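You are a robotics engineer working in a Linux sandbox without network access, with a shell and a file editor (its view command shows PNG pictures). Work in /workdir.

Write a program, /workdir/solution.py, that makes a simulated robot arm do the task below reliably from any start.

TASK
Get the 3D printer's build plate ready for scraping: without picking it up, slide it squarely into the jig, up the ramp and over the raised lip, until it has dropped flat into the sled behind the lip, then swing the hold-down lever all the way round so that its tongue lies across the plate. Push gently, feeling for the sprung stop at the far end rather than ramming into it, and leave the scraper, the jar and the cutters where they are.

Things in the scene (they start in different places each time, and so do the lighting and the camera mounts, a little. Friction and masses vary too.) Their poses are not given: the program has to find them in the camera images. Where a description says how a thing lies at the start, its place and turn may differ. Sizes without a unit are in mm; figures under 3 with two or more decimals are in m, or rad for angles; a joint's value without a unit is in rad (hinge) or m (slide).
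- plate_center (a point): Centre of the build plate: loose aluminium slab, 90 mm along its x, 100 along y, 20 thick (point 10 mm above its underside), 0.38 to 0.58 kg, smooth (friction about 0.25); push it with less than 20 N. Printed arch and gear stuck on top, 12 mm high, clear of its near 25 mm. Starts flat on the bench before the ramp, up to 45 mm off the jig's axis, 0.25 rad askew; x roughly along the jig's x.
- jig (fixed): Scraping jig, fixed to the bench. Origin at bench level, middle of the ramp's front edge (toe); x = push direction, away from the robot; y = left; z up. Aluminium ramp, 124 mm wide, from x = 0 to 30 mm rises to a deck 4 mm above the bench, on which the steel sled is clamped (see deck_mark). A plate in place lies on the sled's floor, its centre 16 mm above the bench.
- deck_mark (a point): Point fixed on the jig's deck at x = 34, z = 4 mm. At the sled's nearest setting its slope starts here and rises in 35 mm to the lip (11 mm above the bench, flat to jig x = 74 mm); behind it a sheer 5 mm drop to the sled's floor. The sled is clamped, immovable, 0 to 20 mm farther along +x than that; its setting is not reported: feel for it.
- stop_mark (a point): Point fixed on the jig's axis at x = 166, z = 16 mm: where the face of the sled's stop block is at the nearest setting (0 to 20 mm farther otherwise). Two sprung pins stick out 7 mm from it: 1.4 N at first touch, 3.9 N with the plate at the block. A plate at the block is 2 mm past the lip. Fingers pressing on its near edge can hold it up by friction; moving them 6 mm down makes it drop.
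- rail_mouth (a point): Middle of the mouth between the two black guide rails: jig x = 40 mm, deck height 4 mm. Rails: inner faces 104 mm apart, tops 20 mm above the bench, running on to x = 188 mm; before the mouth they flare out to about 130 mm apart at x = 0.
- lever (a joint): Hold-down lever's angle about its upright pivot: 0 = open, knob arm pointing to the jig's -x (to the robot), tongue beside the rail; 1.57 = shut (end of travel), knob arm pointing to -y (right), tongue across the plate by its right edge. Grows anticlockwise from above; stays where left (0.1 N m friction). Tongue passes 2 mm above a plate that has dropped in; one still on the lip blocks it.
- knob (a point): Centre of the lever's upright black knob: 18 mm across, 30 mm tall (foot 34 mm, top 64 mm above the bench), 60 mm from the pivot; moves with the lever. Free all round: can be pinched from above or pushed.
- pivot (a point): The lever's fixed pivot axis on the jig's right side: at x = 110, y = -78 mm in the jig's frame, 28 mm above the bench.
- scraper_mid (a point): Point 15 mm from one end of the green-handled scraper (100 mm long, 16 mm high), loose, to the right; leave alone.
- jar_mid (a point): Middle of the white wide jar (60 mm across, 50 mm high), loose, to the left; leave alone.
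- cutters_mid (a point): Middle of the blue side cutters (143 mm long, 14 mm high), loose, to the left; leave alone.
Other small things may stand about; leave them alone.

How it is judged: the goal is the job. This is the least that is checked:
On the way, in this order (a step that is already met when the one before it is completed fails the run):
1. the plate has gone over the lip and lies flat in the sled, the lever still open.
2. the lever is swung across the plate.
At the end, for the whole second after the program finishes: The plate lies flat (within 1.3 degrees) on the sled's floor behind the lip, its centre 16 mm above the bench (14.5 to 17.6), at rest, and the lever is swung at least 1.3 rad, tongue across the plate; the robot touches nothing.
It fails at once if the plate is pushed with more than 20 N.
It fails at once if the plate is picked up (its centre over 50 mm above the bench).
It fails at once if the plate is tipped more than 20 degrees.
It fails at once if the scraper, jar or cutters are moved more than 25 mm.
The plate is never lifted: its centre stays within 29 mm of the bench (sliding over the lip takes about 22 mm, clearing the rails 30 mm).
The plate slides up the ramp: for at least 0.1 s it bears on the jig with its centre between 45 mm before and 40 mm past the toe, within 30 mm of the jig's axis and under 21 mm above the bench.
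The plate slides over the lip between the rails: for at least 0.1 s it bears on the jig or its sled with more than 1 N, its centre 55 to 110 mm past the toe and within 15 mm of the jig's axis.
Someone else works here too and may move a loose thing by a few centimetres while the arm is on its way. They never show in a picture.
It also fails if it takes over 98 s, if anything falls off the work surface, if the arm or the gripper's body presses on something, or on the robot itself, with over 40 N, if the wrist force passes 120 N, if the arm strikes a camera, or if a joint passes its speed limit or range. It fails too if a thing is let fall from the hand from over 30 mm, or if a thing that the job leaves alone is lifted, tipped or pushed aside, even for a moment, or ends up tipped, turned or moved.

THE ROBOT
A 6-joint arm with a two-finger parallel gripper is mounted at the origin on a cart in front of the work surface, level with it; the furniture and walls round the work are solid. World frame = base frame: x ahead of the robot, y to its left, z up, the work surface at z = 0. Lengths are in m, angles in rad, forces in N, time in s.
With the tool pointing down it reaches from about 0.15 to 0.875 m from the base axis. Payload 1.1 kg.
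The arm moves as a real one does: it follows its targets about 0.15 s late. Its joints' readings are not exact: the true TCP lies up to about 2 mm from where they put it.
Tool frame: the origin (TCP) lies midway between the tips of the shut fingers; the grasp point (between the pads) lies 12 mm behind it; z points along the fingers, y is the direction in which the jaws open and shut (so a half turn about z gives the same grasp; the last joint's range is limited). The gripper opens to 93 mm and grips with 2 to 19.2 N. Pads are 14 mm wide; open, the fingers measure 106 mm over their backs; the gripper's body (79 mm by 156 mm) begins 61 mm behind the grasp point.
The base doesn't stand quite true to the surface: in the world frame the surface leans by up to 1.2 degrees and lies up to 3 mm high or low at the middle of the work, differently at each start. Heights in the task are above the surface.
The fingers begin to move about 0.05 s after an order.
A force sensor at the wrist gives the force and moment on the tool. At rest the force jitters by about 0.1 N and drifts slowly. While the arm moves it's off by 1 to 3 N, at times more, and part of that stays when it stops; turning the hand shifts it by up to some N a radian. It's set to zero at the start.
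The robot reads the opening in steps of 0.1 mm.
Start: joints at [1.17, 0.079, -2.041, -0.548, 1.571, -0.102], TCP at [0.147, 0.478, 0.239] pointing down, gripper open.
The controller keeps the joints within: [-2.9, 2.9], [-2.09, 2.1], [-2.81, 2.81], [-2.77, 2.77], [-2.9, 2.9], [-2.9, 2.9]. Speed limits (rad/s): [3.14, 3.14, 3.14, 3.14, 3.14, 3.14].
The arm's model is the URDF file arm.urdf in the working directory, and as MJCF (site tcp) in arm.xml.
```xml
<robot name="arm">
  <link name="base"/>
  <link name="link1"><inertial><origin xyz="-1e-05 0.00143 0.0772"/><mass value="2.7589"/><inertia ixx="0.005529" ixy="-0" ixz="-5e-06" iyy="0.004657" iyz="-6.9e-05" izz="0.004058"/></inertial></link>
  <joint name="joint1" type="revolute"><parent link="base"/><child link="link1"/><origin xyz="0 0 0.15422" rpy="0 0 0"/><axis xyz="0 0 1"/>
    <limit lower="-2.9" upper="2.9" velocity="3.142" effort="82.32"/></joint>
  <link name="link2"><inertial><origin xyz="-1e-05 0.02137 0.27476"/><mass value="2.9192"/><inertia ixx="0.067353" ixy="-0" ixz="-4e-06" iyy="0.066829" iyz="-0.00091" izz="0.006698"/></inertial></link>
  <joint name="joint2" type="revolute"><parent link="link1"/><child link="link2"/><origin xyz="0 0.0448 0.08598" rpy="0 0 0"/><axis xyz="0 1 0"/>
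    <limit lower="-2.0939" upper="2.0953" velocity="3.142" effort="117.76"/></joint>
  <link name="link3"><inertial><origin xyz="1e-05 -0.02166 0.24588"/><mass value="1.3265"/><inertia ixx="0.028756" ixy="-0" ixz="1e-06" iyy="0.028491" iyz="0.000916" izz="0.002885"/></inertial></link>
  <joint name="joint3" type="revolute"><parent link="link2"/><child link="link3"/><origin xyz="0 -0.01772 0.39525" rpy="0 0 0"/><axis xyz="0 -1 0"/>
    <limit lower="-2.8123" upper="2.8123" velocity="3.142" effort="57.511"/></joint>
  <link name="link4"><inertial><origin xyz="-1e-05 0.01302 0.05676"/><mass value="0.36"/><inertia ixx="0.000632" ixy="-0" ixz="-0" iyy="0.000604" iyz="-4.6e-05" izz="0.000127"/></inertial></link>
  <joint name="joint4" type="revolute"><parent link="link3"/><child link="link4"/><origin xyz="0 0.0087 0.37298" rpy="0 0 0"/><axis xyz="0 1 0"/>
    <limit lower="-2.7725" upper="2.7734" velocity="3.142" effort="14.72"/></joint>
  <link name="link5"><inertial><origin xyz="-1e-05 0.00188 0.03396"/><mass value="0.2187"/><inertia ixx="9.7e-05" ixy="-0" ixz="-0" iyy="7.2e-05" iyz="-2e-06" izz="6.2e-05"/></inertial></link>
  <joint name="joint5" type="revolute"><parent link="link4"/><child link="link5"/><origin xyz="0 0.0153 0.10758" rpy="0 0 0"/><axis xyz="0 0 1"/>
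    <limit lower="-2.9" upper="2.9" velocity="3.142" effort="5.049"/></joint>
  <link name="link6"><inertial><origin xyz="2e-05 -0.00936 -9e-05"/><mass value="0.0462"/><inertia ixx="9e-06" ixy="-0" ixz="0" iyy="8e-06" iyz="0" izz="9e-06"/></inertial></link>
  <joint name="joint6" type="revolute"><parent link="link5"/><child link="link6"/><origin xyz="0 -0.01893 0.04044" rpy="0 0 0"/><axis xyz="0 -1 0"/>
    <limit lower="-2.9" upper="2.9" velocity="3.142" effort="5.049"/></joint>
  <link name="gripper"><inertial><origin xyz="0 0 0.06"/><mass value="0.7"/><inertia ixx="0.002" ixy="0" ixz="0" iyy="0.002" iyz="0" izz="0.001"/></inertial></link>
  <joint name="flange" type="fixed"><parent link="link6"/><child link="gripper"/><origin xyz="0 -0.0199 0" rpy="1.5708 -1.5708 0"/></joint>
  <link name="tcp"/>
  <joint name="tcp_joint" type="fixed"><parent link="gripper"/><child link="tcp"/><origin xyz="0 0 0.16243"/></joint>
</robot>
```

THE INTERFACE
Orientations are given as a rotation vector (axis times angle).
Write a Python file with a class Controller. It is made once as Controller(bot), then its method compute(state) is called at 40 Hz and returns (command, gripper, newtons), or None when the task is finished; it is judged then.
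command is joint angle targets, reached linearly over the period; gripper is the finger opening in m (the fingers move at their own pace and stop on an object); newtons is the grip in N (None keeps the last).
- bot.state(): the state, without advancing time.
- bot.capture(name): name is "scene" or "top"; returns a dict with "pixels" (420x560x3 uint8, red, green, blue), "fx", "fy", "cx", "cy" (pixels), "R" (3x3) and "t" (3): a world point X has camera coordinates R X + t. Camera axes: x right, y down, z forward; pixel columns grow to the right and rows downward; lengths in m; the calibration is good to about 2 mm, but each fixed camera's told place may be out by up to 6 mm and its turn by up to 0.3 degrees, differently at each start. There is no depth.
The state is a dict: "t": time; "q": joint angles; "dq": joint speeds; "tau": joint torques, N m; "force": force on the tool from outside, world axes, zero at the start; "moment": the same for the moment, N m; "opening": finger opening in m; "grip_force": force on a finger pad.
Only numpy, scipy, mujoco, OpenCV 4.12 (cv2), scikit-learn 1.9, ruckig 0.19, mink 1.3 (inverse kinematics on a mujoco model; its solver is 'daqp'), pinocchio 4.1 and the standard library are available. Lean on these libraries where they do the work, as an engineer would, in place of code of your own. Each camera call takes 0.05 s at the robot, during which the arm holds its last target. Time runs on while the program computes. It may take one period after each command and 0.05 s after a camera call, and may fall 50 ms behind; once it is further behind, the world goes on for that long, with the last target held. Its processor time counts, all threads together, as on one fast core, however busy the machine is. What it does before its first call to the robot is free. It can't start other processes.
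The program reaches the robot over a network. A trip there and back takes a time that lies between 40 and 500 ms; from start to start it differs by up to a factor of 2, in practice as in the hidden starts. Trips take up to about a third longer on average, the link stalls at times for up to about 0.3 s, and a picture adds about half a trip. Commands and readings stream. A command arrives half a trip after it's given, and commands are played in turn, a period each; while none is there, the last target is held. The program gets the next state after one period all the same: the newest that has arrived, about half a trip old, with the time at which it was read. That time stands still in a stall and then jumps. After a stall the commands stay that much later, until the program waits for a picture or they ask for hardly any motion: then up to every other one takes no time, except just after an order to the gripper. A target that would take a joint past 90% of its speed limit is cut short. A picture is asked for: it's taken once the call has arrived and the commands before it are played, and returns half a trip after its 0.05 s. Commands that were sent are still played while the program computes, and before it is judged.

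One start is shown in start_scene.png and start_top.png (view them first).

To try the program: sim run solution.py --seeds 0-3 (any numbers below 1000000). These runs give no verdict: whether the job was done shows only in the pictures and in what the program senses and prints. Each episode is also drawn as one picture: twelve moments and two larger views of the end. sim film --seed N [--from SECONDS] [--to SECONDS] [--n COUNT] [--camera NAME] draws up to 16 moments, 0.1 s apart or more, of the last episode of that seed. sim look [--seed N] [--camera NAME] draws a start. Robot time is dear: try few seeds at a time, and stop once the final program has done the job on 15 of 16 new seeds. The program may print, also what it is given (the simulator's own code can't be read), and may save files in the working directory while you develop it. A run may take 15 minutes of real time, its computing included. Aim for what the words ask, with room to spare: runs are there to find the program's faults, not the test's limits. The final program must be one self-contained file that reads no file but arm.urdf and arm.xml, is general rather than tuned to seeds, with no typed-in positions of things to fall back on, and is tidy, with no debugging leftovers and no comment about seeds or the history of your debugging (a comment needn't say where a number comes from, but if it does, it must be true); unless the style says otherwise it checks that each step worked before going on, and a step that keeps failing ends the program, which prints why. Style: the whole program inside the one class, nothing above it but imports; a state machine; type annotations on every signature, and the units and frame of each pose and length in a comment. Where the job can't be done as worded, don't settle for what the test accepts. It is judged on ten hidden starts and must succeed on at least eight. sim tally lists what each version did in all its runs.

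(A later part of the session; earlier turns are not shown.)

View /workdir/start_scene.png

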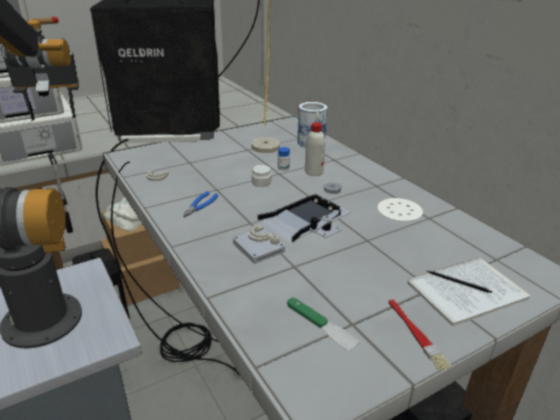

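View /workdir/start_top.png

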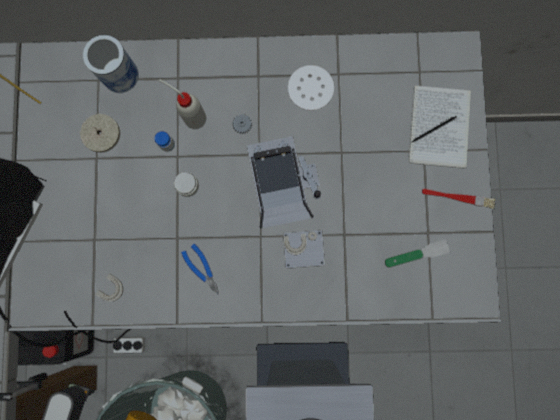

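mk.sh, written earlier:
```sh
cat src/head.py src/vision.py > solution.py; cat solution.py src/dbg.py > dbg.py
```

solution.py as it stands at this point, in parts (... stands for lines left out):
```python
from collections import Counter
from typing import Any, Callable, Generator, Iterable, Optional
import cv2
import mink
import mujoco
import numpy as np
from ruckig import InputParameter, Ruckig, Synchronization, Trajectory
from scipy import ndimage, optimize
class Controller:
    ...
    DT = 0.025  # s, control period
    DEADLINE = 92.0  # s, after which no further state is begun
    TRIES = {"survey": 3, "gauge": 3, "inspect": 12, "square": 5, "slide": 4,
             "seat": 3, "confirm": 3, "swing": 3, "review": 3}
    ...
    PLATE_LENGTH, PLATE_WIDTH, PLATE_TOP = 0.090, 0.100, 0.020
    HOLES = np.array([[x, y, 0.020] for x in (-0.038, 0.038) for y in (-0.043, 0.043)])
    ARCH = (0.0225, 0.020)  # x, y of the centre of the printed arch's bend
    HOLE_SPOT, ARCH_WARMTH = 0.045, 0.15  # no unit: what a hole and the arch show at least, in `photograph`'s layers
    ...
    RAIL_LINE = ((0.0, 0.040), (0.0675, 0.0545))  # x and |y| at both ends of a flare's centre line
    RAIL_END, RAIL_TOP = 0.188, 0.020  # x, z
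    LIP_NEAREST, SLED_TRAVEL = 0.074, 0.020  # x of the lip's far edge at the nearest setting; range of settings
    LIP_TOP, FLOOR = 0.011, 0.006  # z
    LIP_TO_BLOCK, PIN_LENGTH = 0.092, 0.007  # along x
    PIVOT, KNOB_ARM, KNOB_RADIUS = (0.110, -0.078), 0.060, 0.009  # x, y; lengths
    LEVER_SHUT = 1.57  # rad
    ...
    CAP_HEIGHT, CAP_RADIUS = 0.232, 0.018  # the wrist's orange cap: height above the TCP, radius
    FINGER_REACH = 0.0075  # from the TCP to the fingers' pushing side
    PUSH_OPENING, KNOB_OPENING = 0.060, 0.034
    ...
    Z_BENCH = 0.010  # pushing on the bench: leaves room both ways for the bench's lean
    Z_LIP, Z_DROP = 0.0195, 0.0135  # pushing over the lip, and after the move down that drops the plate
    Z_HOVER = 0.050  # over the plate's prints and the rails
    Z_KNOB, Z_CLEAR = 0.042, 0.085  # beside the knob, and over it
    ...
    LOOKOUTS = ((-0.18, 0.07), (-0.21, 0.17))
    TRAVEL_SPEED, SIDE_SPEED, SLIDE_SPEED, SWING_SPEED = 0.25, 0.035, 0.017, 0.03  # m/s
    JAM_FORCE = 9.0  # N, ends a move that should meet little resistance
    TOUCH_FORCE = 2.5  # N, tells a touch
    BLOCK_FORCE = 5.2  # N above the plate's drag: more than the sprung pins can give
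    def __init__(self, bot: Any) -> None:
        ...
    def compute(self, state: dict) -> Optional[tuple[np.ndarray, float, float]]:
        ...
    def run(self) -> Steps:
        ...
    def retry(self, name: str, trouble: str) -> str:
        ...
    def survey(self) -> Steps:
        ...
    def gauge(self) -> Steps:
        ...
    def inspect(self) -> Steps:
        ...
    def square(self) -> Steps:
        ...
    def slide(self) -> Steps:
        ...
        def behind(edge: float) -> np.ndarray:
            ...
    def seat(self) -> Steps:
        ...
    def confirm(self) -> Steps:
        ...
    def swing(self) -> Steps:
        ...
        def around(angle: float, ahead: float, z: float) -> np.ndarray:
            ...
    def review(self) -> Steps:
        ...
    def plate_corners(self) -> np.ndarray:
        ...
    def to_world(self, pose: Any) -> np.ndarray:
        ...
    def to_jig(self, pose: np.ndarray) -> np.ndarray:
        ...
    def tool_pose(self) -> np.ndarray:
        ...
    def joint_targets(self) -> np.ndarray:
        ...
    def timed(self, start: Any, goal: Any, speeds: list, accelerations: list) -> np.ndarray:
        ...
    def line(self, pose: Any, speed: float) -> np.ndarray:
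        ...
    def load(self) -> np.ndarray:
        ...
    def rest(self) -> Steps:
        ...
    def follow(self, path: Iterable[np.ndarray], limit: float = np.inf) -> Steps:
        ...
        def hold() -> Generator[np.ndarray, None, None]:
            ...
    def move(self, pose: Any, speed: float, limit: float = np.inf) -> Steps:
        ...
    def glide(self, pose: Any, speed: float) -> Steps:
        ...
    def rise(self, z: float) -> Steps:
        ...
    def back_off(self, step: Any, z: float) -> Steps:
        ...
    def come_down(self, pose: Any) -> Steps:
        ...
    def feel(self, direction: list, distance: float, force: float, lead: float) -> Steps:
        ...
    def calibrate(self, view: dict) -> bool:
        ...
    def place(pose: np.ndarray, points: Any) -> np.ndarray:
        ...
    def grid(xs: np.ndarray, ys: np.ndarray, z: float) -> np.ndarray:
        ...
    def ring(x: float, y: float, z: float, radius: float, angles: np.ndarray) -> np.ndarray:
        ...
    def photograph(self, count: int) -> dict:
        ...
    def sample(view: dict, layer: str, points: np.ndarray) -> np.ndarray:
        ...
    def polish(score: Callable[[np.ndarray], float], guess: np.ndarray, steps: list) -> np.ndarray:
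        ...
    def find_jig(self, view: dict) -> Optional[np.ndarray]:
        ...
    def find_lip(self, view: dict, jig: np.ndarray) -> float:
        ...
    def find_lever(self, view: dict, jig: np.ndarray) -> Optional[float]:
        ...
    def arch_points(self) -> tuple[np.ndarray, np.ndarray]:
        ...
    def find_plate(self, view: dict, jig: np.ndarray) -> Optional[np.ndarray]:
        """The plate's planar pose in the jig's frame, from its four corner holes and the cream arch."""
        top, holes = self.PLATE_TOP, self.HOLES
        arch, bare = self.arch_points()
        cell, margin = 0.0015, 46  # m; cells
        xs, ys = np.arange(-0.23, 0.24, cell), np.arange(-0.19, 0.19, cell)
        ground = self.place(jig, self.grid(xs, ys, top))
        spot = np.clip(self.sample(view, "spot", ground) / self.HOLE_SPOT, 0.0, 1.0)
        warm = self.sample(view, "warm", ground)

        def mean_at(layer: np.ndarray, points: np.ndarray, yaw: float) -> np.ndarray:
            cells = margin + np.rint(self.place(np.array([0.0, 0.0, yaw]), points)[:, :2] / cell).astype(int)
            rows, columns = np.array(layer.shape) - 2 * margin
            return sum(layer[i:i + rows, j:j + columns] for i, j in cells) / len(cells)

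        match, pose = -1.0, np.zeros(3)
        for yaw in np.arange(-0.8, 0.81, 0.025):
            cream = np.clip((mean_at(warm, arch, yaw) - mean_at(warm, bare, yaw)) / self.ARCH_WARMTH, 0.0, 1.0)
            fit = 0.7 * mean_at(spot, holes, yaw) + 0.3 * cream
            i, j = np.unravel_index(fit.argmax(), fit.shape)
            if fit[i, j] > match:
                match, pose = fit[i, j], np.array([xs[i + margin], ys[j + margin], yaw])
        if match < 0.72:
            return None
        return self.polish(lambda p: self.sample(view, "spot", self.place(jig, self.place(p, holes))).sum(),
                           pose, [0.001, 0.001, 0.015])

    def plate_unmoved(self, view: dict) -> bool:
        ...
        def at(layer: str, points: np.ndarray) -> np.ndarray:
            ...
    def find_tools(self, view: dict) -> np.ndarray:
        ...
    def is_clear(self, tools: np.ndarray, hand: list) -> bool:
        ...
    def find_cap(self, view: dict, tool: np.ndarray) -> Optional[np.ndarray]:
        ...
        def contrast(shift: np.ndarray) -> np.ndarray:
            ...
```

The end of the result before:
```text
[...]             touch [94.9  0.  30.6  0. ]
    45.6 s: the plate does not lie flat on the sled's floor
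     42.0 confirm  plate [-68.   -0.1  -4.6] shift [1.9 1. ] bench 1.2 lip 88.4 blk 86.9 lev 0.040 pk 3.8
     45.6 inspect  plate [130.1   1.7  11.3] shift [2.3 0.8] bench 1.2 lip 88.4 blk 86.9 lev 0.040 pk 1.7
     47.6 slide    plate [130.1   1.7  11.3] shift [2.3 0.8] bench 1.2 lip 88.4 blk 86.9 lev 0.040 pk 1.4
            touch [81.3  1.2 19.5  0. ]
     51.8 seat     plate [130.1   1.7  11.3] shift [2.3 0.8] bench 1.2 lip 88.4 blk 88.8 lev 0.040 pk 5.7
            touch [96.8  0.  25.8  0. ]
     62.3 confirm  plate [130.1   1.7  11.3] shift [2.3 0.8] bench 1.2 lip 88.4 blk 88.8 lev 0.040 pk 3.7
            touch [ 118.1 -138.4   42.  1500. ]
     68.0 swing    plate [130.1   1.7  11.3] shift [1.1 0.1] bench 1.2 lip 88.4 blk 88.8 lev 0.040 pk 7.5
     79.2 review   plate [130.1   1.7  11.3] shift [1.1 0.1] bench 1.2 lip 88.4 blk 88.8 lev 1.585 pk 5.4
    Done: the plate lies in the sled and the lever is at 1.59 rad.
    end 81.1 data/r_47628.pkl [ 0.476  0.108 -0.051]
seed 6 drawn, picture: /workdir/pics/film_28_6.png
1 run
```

```bash
cd /workdir; sed -i 's/match < 0.72/match < 0.75/' src/vision.py; sh mk.sh; cat solution.py | head -c 29000
```

```bash
cd /workdir; cat solution.py | tail -c +29000; awk 'length>120' solution.py | wc -l
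```

```text
from collections import Counter
from typing import Any, Callable, Generator, Iterable, Optional

import cv2
import mink
import mujoco
import numpy as np
from ruckig import InputParameter, Ruckig, Synchronization, Trajectory
from scipy import ndimage, optimize


class Controller:
    """Slides the build plate into the scraping jig and shuts the hold-down lever.

    A state machine: each state is a generator that yields once a control period and returns
    the next state's name.

        survey -> gauge -> inspect <-> square
                           inspect  -> slide -> seat -> confirm -> swing -> review -> done

    A step that did not work goes back to an earlier state; a state entered too often ends the
    program, which prints why.

    Units are m, rad, N and s throughout. Frames:
      world  the robot's base frame
      seen   the world as the top camera's told pose has it; world = seen + self.shift
      jig    origin at bench level in the middle of the ramp's toe, x the push direction, y left, z up
      plate  origin under the plate's centre, axes along its edges
    A planar pose is (x, y, yaw). A tool pose is (x, y, z, yaw) of the TCP with the fingers pointing
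    down; the jaws open at right angles to the yaw direction, which is the direction of pushing.
    """

    Steps = Generator[None, None, Any]

    DT = 0.025  # s, control period
    DEADLINE = 92.0  # s, after which no further state is begun
    TRIES = {"survey": 3, "gauge": 3, "inspect": 12, "square": 5, "slide": 4,
             "seat": 3, "confirm": 3, "swing": 3, "review": 3}

    # The plate, m, plate frame.
    PLATE_LENGTH, PLATE_WIDTH, PLATE_TOP = 0.090, 0.100, 0.020
    HOLES = np.array([[x, y, 0.020] for x in (-0.038, 0.038) for y in (-0.043, 0.043)])
    ARCH = (0.0225, 0.020)  # x, y of the centre of the printed arch's bend
    HOLE_SPOT, ARCH_WARMTH = 0.045, 0.15  # no unit: what a hole and the arch show at least, in `photograph`'s layers

    # The jig, m, jig frame.
    RAIL_LINE = ((0.0, 0.040), (0.0675, 0.0545))  # x and |y| at both ends of a flare's centre line
    RAIL_END, RAIL_TOP = 0.188, 0.020  # x, z
    LIP_NEAREST, SLED_TRAVEL = 0.074, 0.020  # x of the lip's far edge at the nearest setting; range of settings
    LIP_TOP, FLOOR = 0.011, 0.006  # z
    LIP_TO_BLOCK, PIN_LENGTH = 0.092, 0.007  # along x
    PIVOT, KNOB_ARM, KNOB_RADIUS = (0.110, -0.078), 0.060, 0.009  # x, y; lengths
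    LEVER_SHUT = 1.57  # rad

    # The hand, m.
    CAP_HEIGHT, CAP_RADIUS = 0.232, 0.018  # the wrist's orange cap: height above the TCP, radius
    FINGER_REACH = 0.0075  # from the TCP to the fingers' pushing side
    PUSH_OPENING, KNOB_OPENING = 0.060, 0.034

    # Heights of the fingertips, m, jig frame.
    Z_BENCH = 0.010  # pushing on the bench: leaves room both ways for the bench's lean
    Z_LIP, Z_DROP = 0.0195, 0.0135  # pushing over the lip, and after the move down that drops the plate
    Z_HOVER = 0.050  # over the plate's prints and the rails
    Z_KNOB, Z_CLEAR = 0.042, 0.085  # beside the knob, and over it
    # x and z (m, jig frame) at which the hand leaves the plate in sight; the second is for a plate lying far back.
    LOOKOUTS = ((-0.18, 0.07), (-0.21, 0.17))

    TRAVEL_SPEED, SIDE_SPEED, SLIDE_SPEED, SWING_SPEED = 0.25, 0.035, 0.017, 0.03  # m/s
    JAM_FORCE = 9.0  # N, ends a move that should meet little resistance
    TOUCH_FORCE = 2.5  # N, tells a touch
    BLOCK_FORCE = 5.2  # N above the plate's drag: more than the sprung pins can give

    def __init__(self, bot: Any) -> None:
        self.bot = bot
        model = mujoco.MjModel.from_xml_path("arm.xml")
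        self.commanded = mink.Configuration(model)
        self.measured = mink.Configuration(model)
        self.reach = mink.FrameTask("tcp", "site", position_cost=1.0, orientation_cost=0.3)
        self.state = bot.state()
        self.commanded.update(np.array(self.state["q"]))

        self.target = self.tool_pose()  # commanded tool pose, world frame
        self.opening = self.PUSH_OPENING  # m, commanded
        self.tare = np.zeros(3)  # N, world axes: the force reading at the last rest
        self.jig = np.zeros(3)  # planar pose, seen frame
        self.shift = np.zeros(2)  # m, world x and y less seen x and y
        self.bench = 0.0  # m, world z of the bench at the lip
        self.lip = self.LIP_NEAREST  # m, jig x of the lip's far edge as seen
        self.plate = np.zeros(3)  # planar pose, jig frame
        self.view: dict = {}  # the latest picture with the whole plate in sight
        self.block = 0.0  # m, jig x of the plate's near edge when the block was felt
        self.lever = 0.0  # rad
        self.trouble = ""  # what last went wrong
        self.machine = self.run()

    def compute(self, state: dict) -> Optional[tuple[np.ndarray, float, float]]:
        self.state = state
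        try:
            next(self.machine)
        except StopIteration:
            return None
        return self.joint_targets(), self.opening, 19.0

    # ---------------------------------------------------------------- states

    def run(self) -> Steps:
        """Runs the states until the job is done or given up."""
        states = {name: getattr(self, name) for name in self.TRIES}
        entered: Counter = Counter()
        name = "survey"
        while name != "done":
            entered[name] += 1
            late = self.state["t"] > self.DEADLINE
            if late or entered[name] > self.TRIES[name]:
                print(f"Giving up at '{name}': {'out of time' if late else self.trouble}.")
                yield from self.rise(self.Z_CLEAR)
                return
            name = yield from states[name]()
        print(f"Done: the plate lies in the sled and the lever is at {self.lever:.2f} rad.")

    def retry(self, name: str, trouble: str) -> str:
        """Reports what went wrong and names the state to go on with."""
        self.trouble = trouble
        print(f"{self.state['t']:.1f} s: {trouble}")
        return name

    def survey(self) -> Steps:
        """Finds the jig, the sled's rough setting and the lever while the arm is out of the way."""
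        yield
        view = self.photograph(2)
        jig = self.find_jig(view)
        lever = None if jig is None else self.find_lever(view, jig)
        if lever is None:
            return self.retry("survey", "the jig and its lever are not to be seen")
        self.jig, self.lever, self.lip = jig, lever, self.find_lip(view, jig)
        return "gauge"

    def gauge(self) -> Steps:
        """Measures the camera's offset on the wrist's cap, and the jig's height by touching the lip."""
        x = self.lip - 0.004
        yield from self.move([x, 0.0, self.Z_CLEAR, 0.0], self.TRAVEL_SPEED)
        if not self.calibrate(self.photograph(1)):
            return self.retry("gauge", "the wrist's cap is not to be seen")
        yield from self.move([x, 0.0, self.LIP_TOP + 0.011, 0.0], 0.1)
        touch = yield from self.feel([0.0, 0.0, -1.0], 0.022, self.TOUCH_FORCE, lead=0.0007)
        if touch is not None:
            self.bench += touch[2] - self.LIP_TOP
        yield from self.rise(self.Z_HOVER)
        if touch is None:
            return self.retry("gauge", "the fingers did not find the lip")
        return "inspect"

    def inspect(self) -> Steps:
        """Looks at the plate from behind it and decides whether it is lined up with the jig."""
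        for x, z in self.LOOKOUTS:
            yield from self.move([x, 0.0, z, 0.0], self.TRAVEL_SPEED)
            self.view = self.photograph(1)
            plate = self.find_plate(self.view, self.jig)
            if plate is not None:
                break
        else:
            return self.retry("inspect", "the plate is not to be seen")
        self.calibrate(self.view)
        self.plate = plate
        near_y = self.place(plate, [-self.PLATE_LENGTH / 2, 0.0, 0.0])[1]
        lined_up = abs(near_y) < 0.0035 and abs(plate[2]) < 0.08
        between_flares = plate[0] + self.PLATE_LENGTH / 2 > 0.01
        if lined_up or between_flares:
            return "slide"
        self.trouble = "the plate does not line up with the jig"
        return "square"

    def square(self) -> Steps:
        """Pushes one side of the plate with both fingers, which turns it square and brings it to the axis."""
        corners = self.plate_corners()
        side = 1.0 if self.plate[1] > 0.0 else -1.0
        first = (side * corners[:, 1]).max() + self.FINGER_REACH  # m from the axis, TCP at first touch
        # Turning takes some 0.17 m of pushing a radian, so a very skew plate near the axis has to go past it.
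        last = self.PLATE_WIDTH / 2 + self.FINGER_REACH
        if corners[:, 0].max() < 0.0:
            last = max(min(last, first - 0.17 * (abs(self.plate[2]) - 0.06)), last - 0.025)
        x = self.place(self.plate, [0.0, side * self.PLATE_WIDTH / 2, 0.0])[0]
        yaw, start = -side * np.pi / 2, side * (first + 0.007)

        tools = self.find_tools(self.view)
        spots = [(x + along, start) for along in (0.0, -0.005, 0.005, -0.01, 0.01)]
        spot = next((spot for spot in spots if self.is_clear(tools, [*spot, yaw])), None)
        if spot is None:
            return self.retry("inspect", "something lies where the fingers would come down beside the plate")
        if not (yield from self.come_down([*spot, self.Z_BENCH, yaw])):
            return self.retry("inspect", "the plate is no longer where it was seen")
        pushed = yield from self.move([spot[0], side * last, self.Z_BENCH, yaw], self.SIDE_SPEED, self.JAM_FORCE)
        yield from self.back_off([0.0, side * 0.005, 0.0], self.Z_HOVER)
        return "inspect" if pushed else self.retry("inspect", "the plate jammed when pushed from the side")

    def slide(self) -> Steps:
        """Pushes the plate up the ramp and over the lip, to just short of the sprung pins."""
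        near = self.place(self.plate, [-self.PLATE_LENGTH / 2, 0.0, 0.0])
        end = self.lip + self.LIP_TO_BLOCK - self.PIN_LENGTH - self.PLATE_LENGTH - 0.002

        def behind(edge: float) -> np.ndarray:
            """Tool pose (jig frame) for the near edge at this x: eased onto the axis, and rising as the edge does."""
            y = np.interp(edge, [near[0], near[0] + 0.03], [near[1], 0.0])
            z = np.interp(edge, [0.0, self.lip - 0.045, self.lip - 0.025], [self.Z_BENCH, 0.013, self.Z_LIP])
            return np.array([edge - self.FINGER_REACH, y, z, 0.0])

        start = min(self.plate_corners()[:, 0].min() - 0.007, end)
        if not (yield from self.come_down(behind(start))):
            return self.retry("inspect", "the plate is no longer where it was seen")
        edges = self.timed([start], [end], [self.SLIDE_SPEED], [0.1])[:, 0]
        if (yield from self.follow((self.to_world(behind(edge)) for edge in edges), self.JAM_FORCE)):
            return "seat"
        yield from self.back_off([-0.006, 0.0, 0.0], self.Z_HOVER)
        return self.retry("inspect", "the plate jammed on its way into the jig")

    def seat(self) -> Steps:
        """Feels through the sprung pins to the block, then moves down so that the plate drops behind the lip."""
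        touch = yield from self.feel([1.0, 0.0, 0.0], 0.018, self.BLOCK_FORCE, lead=0.0004)
        if touch is None or touch[0] + self.FINGER_REACH < self.lip - 0.004:
            yield from self.back_off([-0.012, 0.0, 0.0], self.Z_HOVER)
            return self.retry("inspect", "the stop block was not felt where it should be")
        self.block = touch[0] + self.FINGER_REACH
        # Ease off while moving down, or friction wedges the fingers against the solid block.
        for back, z, speed in ((0.0008, self.Z_LIP, 0.005), (0.0028, self.Z_DROP, 0.004), (0.009, self.Z_DROP + 0.001, 0.008)):
            yield from self.glide([touch[0] - back, touch[1], z, 0.0], speed)
        yield from self.rise(0.040)
        return "confirm"

    def confirm(self) -> Steps:
        """Touches the plate's bare near strip: it stands 5 mm lower once it has dropped off the lip."""
        flat = self.FLOOR + self.PLATE_TOP
        x = self.block + 0.008
        yield from self.glide([x, 0.0, 0.040, 0.0], 0.1)
        yield from self.move([x, 0.0, flat + 0.0065, 0.0], 0.03)
        touch = yield from self.feel([0.0, 0.0, -1.0], 0.010, self.TOUCH_FORCE, lead=0.0005)
        yield from self.rise(self.Z_CLEAR)
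        if touch is not None and abs(touch[2] - flat) < 0.0018:
            return "swing"
        return self.retry("inspect", "the plate does not lie flat on the sled's floor")

    def swing(self) -> Steps:
        """Straddles the knob, pushes it round with one pad and feels for the end of its travel."""
        play = self.KNOB_OPENING / 2 - self.KNOB_RADIUS  # m between a pad and the knob when it is midway

        def around(angle: float, ahead: float, z: float) -> np.ndarray:
            """Tool pose (jig frame), jaws along the knob's path, `ahead` m along it from the knob at this angle."""
            return np.append(self.place(np.array([*self.PIVOT, angle]), [-self.KNOB_ARM, -ahead, z]), angle)

        self.opening = self.KNOB_OPENING
        yield from self.move(around(self.lever, 0.0, self.Z_CLEAR), self.TRAVEL_SPEED)
        self.calibrate(self.photograph(1))
        free = yield from self.move(around(self.lever, 0.0, self.Z_KNOB), 0.04, self.JAM_FORCE)
        nearly = max(self.LEVER_SHUT - 0.07, self.lever)
        if free:
            free = yield from self.move(around(self.lever, play - 0.003, self.Z_KNOB), self.SWING_SPEED, self.JAM_FORCE)
        if free:
            angles = self.timed([self.lever], [nearly], [self.SWING_SPEED / self.KNOB_ARM], [1.0])[:, 0]
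            aheads = np.interp(angles, [self.lever, self.lever + 0.15], [play - 0.003, play])
            path = (self.to_world(around(angle, ahead, self.Z_KNOB)) for angle, ahead in zip(angles, aheads))
            # Turning the hand shifts the force reading, so the limit is wider here.
            free = yield from self.follow(path, self.JAM_FORCE + 5.0)
        if free:
            yield from self.feel([1.0, 0.0, 0.0], 0.012, 4.0, lead=0.0005)
        else:
            self.retry("review", "the lever met resistance before the end of its travel")
        yaw = self.to_jig(self.target)[3]
        yield from self.back_off(np.array([-np.sin(yaw), np.cos(yaw), 0.0]) * play * 0.7, self.Z_CLEAR)
        return "review"

    def review(self) -> Steps:
        """Moves out of the way and checks in a picture that the lever is shut."""
        yield from self.move([-0.08, self.PIVOT[1], self.Z_CLEAR + 0.02, 0.0], self.TRAVEL_SPEED)
        lever = self.find_lever(self.photograph(1), self.jig)
        if lever is None:
            return self.retry("review", "the lever's knob is not to be seen")
        self.lever = lever
        if lever < self.LEVER_SHUT - 0.1:
            return self.retry("swing", f"the lever stands at only {lever:.2f} rad")
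        return "done"

    def plate_corners(self) -> np.ndarray:
        """The plate's corners (4, 3) at bench level, m, jig frame."""
        return self.place(self.plate, [[i * self.PLATE_LENGTH / 2, j * self.PLATE_WIDTH / 2, 0.0]
                                       for i in (-1, 1) for j in (-1, 1)])

    # ---------------------------------------------------------------- motion

    def to_world(self, pose: Any) -> np.ndarray:
        """A tool pose in the jig frame, in the world frame."""
        point = self.place(self.jig, pose[:3]) + [*self.shift, self.bench]
        return np.append(point, pose[3] + self.jig[2])

    def to_jig(self, pose: np.ndarray) -> np.ndarray:
        """A tool pose in the world frame, in the jig frame."""
        offset = pose[:3] - [*(self.jig[:2] + self.shift), self.bench]
        return np.append(self.place(np.array([0.0, 0.0, -self.jig[2]]), offset), pose[3] - self.jig[2])

    def tool_pose(self) -> np.ndarray:
        """The tool pose (world frame) by the joints' latest readings."""
        self.measured.update(np.array(self.state["q"]))
        tcp = self.measured.get_transform_frame_to_world("tcp", "site")
        jaw = tcp.rotation().as_matrix()[:, 1]
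        return np.append(tcp.translation(), np.arctan2(jaw[0], -jaw[1]))

    def joint_targets(self) -> np.ndarray:
        """Joint angles (rad) for the commanded tool pose."""
        turn = mink.SO3.from_z_radians(self.target[3]) @ mink.SO3.from_x_radians(np.pi)
        self.reach.set_target(mink.SE3.from_rotation_and_translation(turn, self.target[:3]))
        for _ in range(2):
            velocity = mink.solve_ik(self.commanded, [self.reach], self.DT, "daqp", 1e-9)
            self.commanded.integrate_inplace(velocity, self.DT)
        return self.commanded.q.copy()

    def timed(self, start: Any, goal: Any, speeds: list, accelerations: list) -> np.ndarray:
        """A smooth straight move from rest to rest, one row a control period."""
        request, path = InputParameter(len(speeds)), Trajectory(len(speeds))
        request.current_position, request.target_position = list(start), list(goal)
        request.max_velocity, request.max_acceleration = speeds, accelerations
        request.max_jerk = [8.0 * limit for limit in accelerations]
        request.synchronization = Synchronization.Phase
        Ruckig(len(speeds)).calculate(request, path)
        times = np.minimum(np.arange(1, path.duration / self.DT + 2) * self.DT, path.duration)
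        return np.array([path.at_time(t)[0] for t in times])

    def line(self, pose: Any, speed: float) -> np.ndarray:
        """Tool poses (world frame) straight from the commanded one to a tool pose (jig frame), at a speed in m/s."""
        return self.timed(self.target, self.to_world(pose), [speed] * 3 + [1.6], [0.6] * 3 + [4.0])

    def load(self) -> np.ndarray:
        """The force on the tool (N, world axes) since the last rest."""
        return np.asarray(self.state["force"]) - self.tare

    def rest(self) -> Steps:
        """Stands still for a moment and tares the force."""
        readings = []
        for _ in range(10):
            yield
            readings.append(self.state["force"])
        self.tare = np.mean(readings[4:], axis=0)

    def follow(self, path: Iterable[np.ndarray], limit: float = np.inf) -> Steps:
        """Plays tool poses (world frame) and waits for the arm to arrive.

        Returns False, with the arm held where it is, if the force passes the limit (N).
        """
        def hold() -> Generator[np.ndarray, None, None]:
            until = self.state["t"] + 1.5
            while np.linalg.norm((self.tool_pose() - self.target) * [1, 1, 1, 0.05]) > 0.0006 and self.state["t"] < until:
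                yield self.target

        for poses in (path, hold()):
            for self.target in poses:
                yield
                if np.linalg.norm(self.load()) > limit:
                    self.target = self.tool_pose()
                    return False
        return True

    def move(self, pose: Any, speed: float, limit: float = np.inf) -> Steps:
        """Moves straight to a tool pose (jig frame) at a speed in m/s; with a limit (N), as `follow` guards it."""
        if np.isfinite(limit):
            yield from self.rest()
        return (yield from self.follow(self.line(pose, speed), limit))

    def glide(self, pose: Any, speed: float) -> Steps:
        """Commands a straight move to a tool pose (jig frame) at a speed in m/s, without waiting for the arm."""
        for self.target in self.line(pose, speed):
            yield

    def rise(self, z: float) -> Steps:
        """Moves straight up to a height (m, jig frame), unless already higher."""
        pose = self.to_jig(self.target)
        pose[2] = max(pose[2], z)
        yield from self.glide(pose, 0.12)

    def back_off(self, step: Any, z: float) -> Steps:
        """Leaves a contact by a step (m, jig axes), then rises to a height (m, jig frame)."""
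        yield from self.glide(self.to_jig(self.target) + np.append(step, 0.0), 0.04)
        yield from self.rise(z)

    def come_down(self, pose: Any) -> Steps:
        """Lowers the fingers next to the plate to a tool pose (jig frame), if a last look shows it unmoved."""
        yield from self.move([pose[0], pose[1], self.Z_HOVER, pose[3]], self.TRAVEL_SPEED)
        between_rails = self.plate[0] > self.RAIL_LINE[0][1]
        unmoved = between_rails or self.plate_unmoved(self.photograph(1))
        if unmoved and (yield from self.move(pose, 0.04, self.JAM_FORCE)):
            return True
        yield from self.rise(self.Z_HOVER)
        return False

    def feel(self, direction: list, distance: float, force: float, lead: float) -> Steps:
        """Creeps along a direction (jig axes) until the force against it has risen by `force` N.

        The command stays about `lead` m ahead of the arm's reading, so the stiff arm cannot build up
        much force however late the readings are. Returns the tool pose (jig frame) at the touch, or
        None if there was none within `distance` m.
        """
        yield from self.rest()
        way = np.append(self.place(np.array([0.0, 0.0, self.jig[2]]), direction), 0.0)
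        origin, start, travel, read_at = self.target, self.tool_pose(), 0.0, self.state["t"]
        while travel < distance:
            moved = (self.tool_pose() - start) @ way
            if -self.load() @ way[:3] > force:
                self.target = origin + way * moved
                return self.to_jig(self.target)
            if self.state["t"] > read_at:
                travel = np.clip(moved + lead, travel + 0.0005 * self.DT, travel + 0.004 * self.DT)
            read_at = self.state["t"]
            self.target = origin + way * travel
            yield
        return None

    def calibrate(self, view: dict) -> bool:
        """Updates the camera's offset from a picture of the arm at rest; False if the cap is not in it."""
        shift = self.find_cap(view, self.tool_pose())
        if shift is not None:
            self.shift = shift
        return shift is not None

    # ---------------------------------------------------------------- vision

    @staticmethod
    def place(pose: np.ndarray, points: Any) -> np.ndarray:
        """Points (..., 3) given in the frame at the planar pose, in that frame's parent."""
        c, s = np.cos(pose[2]), np.sin(pose[2])
        turn = np.array([[c, s, 0.0], [-s, c, 0.0], [0.0, 0.0, 1.0]])
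        return np.asarray(points, float) @ turn + [pose[0], pose[1], 0.0]

    @staticmethod
    def grid(xs: np.ndarray, ys: np.ndarray, z: float) -> np.ndarray:
        """Points (len(xs), len(ys), 3) of a level grid, m."""
        return np.stack(np.broadcast_arrays(xs[:, None], ys[None, :], z), axis=-1)

    @staticmethod
    def ring(x: float, y: float, z: float, radius: float, angles: np.ndarray) -> np.ndarray:
        """Points of a level circle (m) at the given angles (rad from +x)."""
        return np.stack(np.broadcast_arrays(x + radius * np.cos(angles), y + radius * np.sin(angles), z), axis=-1)

    def photograph(self, count: int) -> dict:
        """The mean of some top pictures, with the layers that the finders use."""
        shots = [self.bot.capture("top") for _ in range(count)]
        view = dict(shots[0])
        rgb = np.mean([shot["pixels"] for shot in shots], axis=0).astype(np.float32)
        grey = rgb.mean(axis=2)
        level = float(np.median(grey[grey.shape[0] // 4:-grey.shape[0] // 4]))
        view["grey"] = grey / level
        view["warm"] = cv2.GaussianBlur((rgb[..., 0] - rgb[..., 2]) / level, (0, 0), 0.7)
        # Dark spots: the lesser principal curvature of the brightness, which is nil along grout lines.
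        xx, xy, yy = (ndimage.gaussian_filter(view["grey"], 1.1, order) for order in ((0, 2), (1, 1), (2, 0)))
        view["spot"] = (xx + yy) / 2 - np.hypot((xx - yy) / 2, xy)
        # Blue or green tool handles: much less red than the bench has.
        smooth = cv2.GaussianBlur(rgb / level, (0, 0), 0.6)
        tint = smooth - smooth.mean(axis=2, keepdims=True)
        tint -= np.median(tint[::4, ::4], axis=(0, 1))
        view["blue"] = np.minimum(-tint[..., 0], tint[..., 2])
        view["green"] = np.minimum(-tint[..., 0], tint[..., 1])
        return view

    @staticmethod
    def sample(view: dict, layer: str, points: np.ndarray) -> np.ndarray:
        """A layer's values at points (..., 3) of the seen frame."""
        cam = points @ view["R"].T + view["t"]
        column = view["fx"] * cam[..., 0] / cam[..., 2] + view["cx"]
        row = view["fy"] * cam[..., 1] / cam[..., 2] + view["cy"]
        return ndimage.map_coordinates(view[layer], [row, column], order=1, mode="nearest")

    @staticmethod
    def polish(score: Callable[[np.ndarray], float], guess: np.ndarray, steps: list) -> np.ndarray:
        """The parameters near the guess with the highest score."""
        simplex = np.vstack([np.zeros(len(steps)), np.eye(len(steps))])
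        best = optimize.minimize(lambda u: -score(guess + u * steps), simplex[0], method="Nelder-Mead",
                                 options={"initial_simplex": simplex, "xatol": 0.02, "fatol": 1e-4})
        return guess + best.x * steps

    def find_jig(self, view: dict) -> Optional[np.ndarray]:
        """The jig's planar pose in the seen frame, from its black rails and dark floor."""
        cell, reach = 0.003, 0.875  # m
        xs, ys = np.arange(0.15, reach + 0.15, cell), np.arange(-0.6, 0.6, cell)
        dark = np.clip(0.85 - self.sample(view, "grey", self.grid(xs, ys, self.RAIL_TOP)), 0.0, 0.5)
        span = np.arange(-42, 43) * cell
        middle = 0.09  # m, jig x of the template's centre
        match, pose = -1.0, np.zeros(3)
        for yaw in np.arange(-0.7, 0.71, 0.05):
            x, y, _ = np.moveaxis(self.place(np.array([middle, 0.0, 0.0]), self.place(
                np.array([0.0, 0.0, -yaw]), self.grid(span, span, 0.0))), -1, 0)
            rails = (np.abs(np.abs(y) - np.interp(x, *self.RAIL_LINE)) < 0.0035) & (x > 0.0)
            floor = (np.abs(y) < 0.05) & (x > self.LIP_NEAREST + self.SLED_TRAVEL / 2)
            template = ((rails | floor) & (x < self.RAIL_END)).astype(np.float32)
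            fit = cv2.matchTemplate(dark, template, cv2.TM_CCOEFF_NORMED)
            i, j = np.unravel_index(fit.argmax(), fit.shape)
            if fit[i, j] > match:
                centre = np.array([xs[i + len(span) // 2], ys[j + len(span) // 2], yaw])
                match, pose = fit[i, j], np.append(self.place(centre, [-middle, 0.0, 0.0])[:2], yaw)
        if match < 0.65:
            return None

        along = np.arange(0.002, self.RAIL_END, 0.002)
        line = np.array([[x, side * np.interp(x, *self.RAIL_LINE), 0.014] for x in along for side in (-1, 1)])
        pose = self.polish(lambda p: -self.sample(view, "grey", self.place(p, line)).mean(), pose, [0.002, 0.002, 0.02])
        # The rails' four ends fix the place along the axis better than their lines do.
        ends = np.array([[x, side * np.interp(x, *self.RAIL_LINE), 0.017] for x in (0.0, self.RAIL_END) for side in (-1, 1)])
        outward = np.array([[-0.002, 0.0, 0.0]] * 2 + [[0.002, 0.0, 0.0]] * 2)
        shifts = np.arange(-0.005, 0.005, 0.0001)
        slid = ends + shifts[:, None, None] * [1.0, 0.0, 0.0]
        contrast = (self.sample(view, "grey", self.place(pose, slid + outward))
                    - self.sample(view, "grey", self.place(pose, slid - outward))).mean(axis=1)
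        return np.append(self.place(pose, [shifts[contrast.argmax()], 0.0, 0.0])[:2], pose[2])

    def find_lip(self, view: dict, jig: np.ndarray) -> float:
        """Jig x (m) of the lip's far edge, where the bright slope meets the dark floor."""
        xs = self.LIP_NEAREST + np.arange(-0.008, self.SLED_TRAVEL + 0.008, 0.0002)
        strip = self.grid(xs, np.linspace(-0.04, 0.04, 40), self.LIP_TOP)
        shade = self.sample(view, "grey", self.place(jig, strip)).mean(axis=1)
        return float(xs[ndimage.gaussian_filter1d(shade, 7, order=1, mode="nearest").argmin()])

    def find_lever(self, view: dict, jig: np.ndarray) -> Optional[float]:
        """The lever's angle (rad), from the black knob."""
        angles = np.arange(-0.3, 1.9, 0.005)
        knobs = self.ring(*self.PIVOT, 0.052, self.KNOB_ARM, angles + np.pi)[:, None]
        turn = np.linspace(0.0, 2 * np.pi, 16, endpoint=False)
        inner, outer = (self.sample(view, "grey", self.place(jig, knobs + self.ring(0.0, 0.0, 0.0, radius, turn))).mean(axis=1)
                        for radius in (0.007, 0.012))
        contrast = outer - inner
        return float(angles[contrast.argmax()]) if contrast.max() > 0.25 else None

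    def arch_points(self) -> tuple[np.ndarray, np.ndarray]:
        """Points on the printed arch, and on the bare metal next to it, m, plate frame."""
        bend = np.linspace(0.5 * np.pi, 1.5 * np.pi, 7)
        inside, arch, outside = (self.ring(*self.ARCH, self.PLATE_TOP, radius, bend) for radius in (0
```

```text
0.008, 0.023, 0.039))
        return arch, np.vstack([inside, outside[3:]])

    def find_plate(self, view: dict, jig: np.ndarray) -> Optional[np.ndarray]:
        """The plate's planar pose in the jig's frame, from its four corner holes and the cream arch."""
        top, holes = self.PLATE_TOP, self.HOLES
        arch, bare = self.arch_points()
        cell, margin = 0.0015, 46  # m; cells
        xs, ys = np.arange(-0.23, 0.24, cell), np.arange(-0.19, 0.19, cell)
        ground = self.place(jig, self.grid(xs, ys, top))
        spot = np.clip(self.sample(view, "spot", ground) / self.HOLE_SPOT, 0.0, 1.0)
        warm = self.sample(view, "warm", ground)

        def mean_at(layer: np.ndarray, points: np.ndarray, yaw: float) -> np.ndarray:
            cells = margin + np.rint(self.place(np.array([0.0, 0.0, yaw]), points)[:, :2] / cell).astype(int)
            rows, columns = np.array(layer.shape) - 2 * margin
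            return sum(layer[i:i + rows, j:j + columns] for i, j in cells) / len(cells)

        match, pose = -1.0, np.zeros(3)
        for yaw in np.arange(-0.8, 0.81, 0.025):
            cream = np.clip((mean_at(warm, arch, yaw) - mean_at(warm, bare, yaw)) / self.ARCH_WARMTH, 0.0, 1.0)
            fit = 0.7 * mean_at(spot, holes, yaw) + 0.3 * cream
            i, j = np.unravel_index(fit.argmax(), fit.shape)
            if fit[i, j] > match:
                match, pose = fit[i, j], np.array([xs[i + margin], ys[j + margin], yaw])
        if match < 0.75:
            return None
        return self.polish(lambda p: self.sample(view, "spot", self.place(jig, self.place(p, holes))).sum(),
                           pose, [0.001, 0.001, 0.015])

    def plate_unmoved(self, view: dict) -> bool:
        """Whether at least two of the plate's five marks are still in their places; the hand hides some."""
        def at(layer: str, points: np.ndarray) -> np.ndarray:
            return self.sample(view, layer, self.place(self.jig, self.place(self.plate, points)))

        arch, bare = self.arch_points()
        marks = np.append(at("spot", self.HOLES) / self.HOLE_SPOT,
                          (at("warm", arch).mean() - at("warm", bare).mean()) / self.ARCH_WARMTH)
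        return bool(np.sum(marks > 0.55) >= 2)

    def find_tools(self, view: dict) -> np.ndarray:
        """Points (n, 2) covered by the cutters and the scraper's handle near the plate, m, jig frame."""
        ground = self.grid(np.arange(-0.25, 0.06, 0.002), np.arange(-0.3, 0.3, 0.002), 0.010)
        blue, green = (ground[self.sample(view, layer, self.place(self.jig, ground)) > 0.15][:, :2]
                       for layer in ("blue", "green"))
        if len(blue) < 200:
            return np.vstack([blue, green])
        # The cutters' grey jaws look like the bench: take them to stick out along the handles' axis.
        centre = blue.mean(axis=0)
        axis = np.linalg.svd(blue - centre, full_matrices=False)[2][0]
        return np.vstack([blue, green, centre + np.arange(-0.09, 0.09, 0.002)[:, None] * axis])

    def is_clear(self, tools: np.ndarray, hand: list) -> bool:
        """Whether both fingers, at a planar tool pose (jig frame), keep away from the points (n, 2)."""
        across = self.PUSH_OPENING / 2 + 0.003
        fingers = self.place(np.array(hand), [[0.0, across, 0.0], [0.0, -across, 0.0]])[:, :2]
        return bool(np.all(np.linalg.norm(tools[:, None] - fingers, axis=-1) > 0.013))

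    def find_cap(self, view: dict, tool: np.ndarray) -> Optional[np.ndarray]:
        """Where the wrist's orange cap really is less where it is seen (x, y in m), for a tool pose in the world."""
        away = np.arctan2(tool[1], tool[0]) + np.linspace(-2.4, 2.4, 48)  # leaves out the cap's tab, on the base's side
        inner, outer = (self.ring(tool[0], tool[1], tool[2] + self.CAP_HEIGHT, self.CAP_RADIUS + step, away)
                        for step in (-0.002, 0.002))

        def contrast(shift: np.ndarray) -> np.ndarray:
            return (self.sample(view, "warm", inner - shift) - self.sample(view, "warm", outer - shift)).mean(axis=-1)

        span = np.arange(-0.02, 0.0201, 0.002)
        shifts = self.grid(span, span, 0.0).reshape(-1, 3)
        shift = self.polish(lambda s: float(contrast(np.append(s, 0.0))),
                            shifts[contrast(shifts[:, None]).argmax(), :2], [0.001, 0.001])
        return shift if contrast(np.append(shift, 0.0)) > 0.2 else None
5
```

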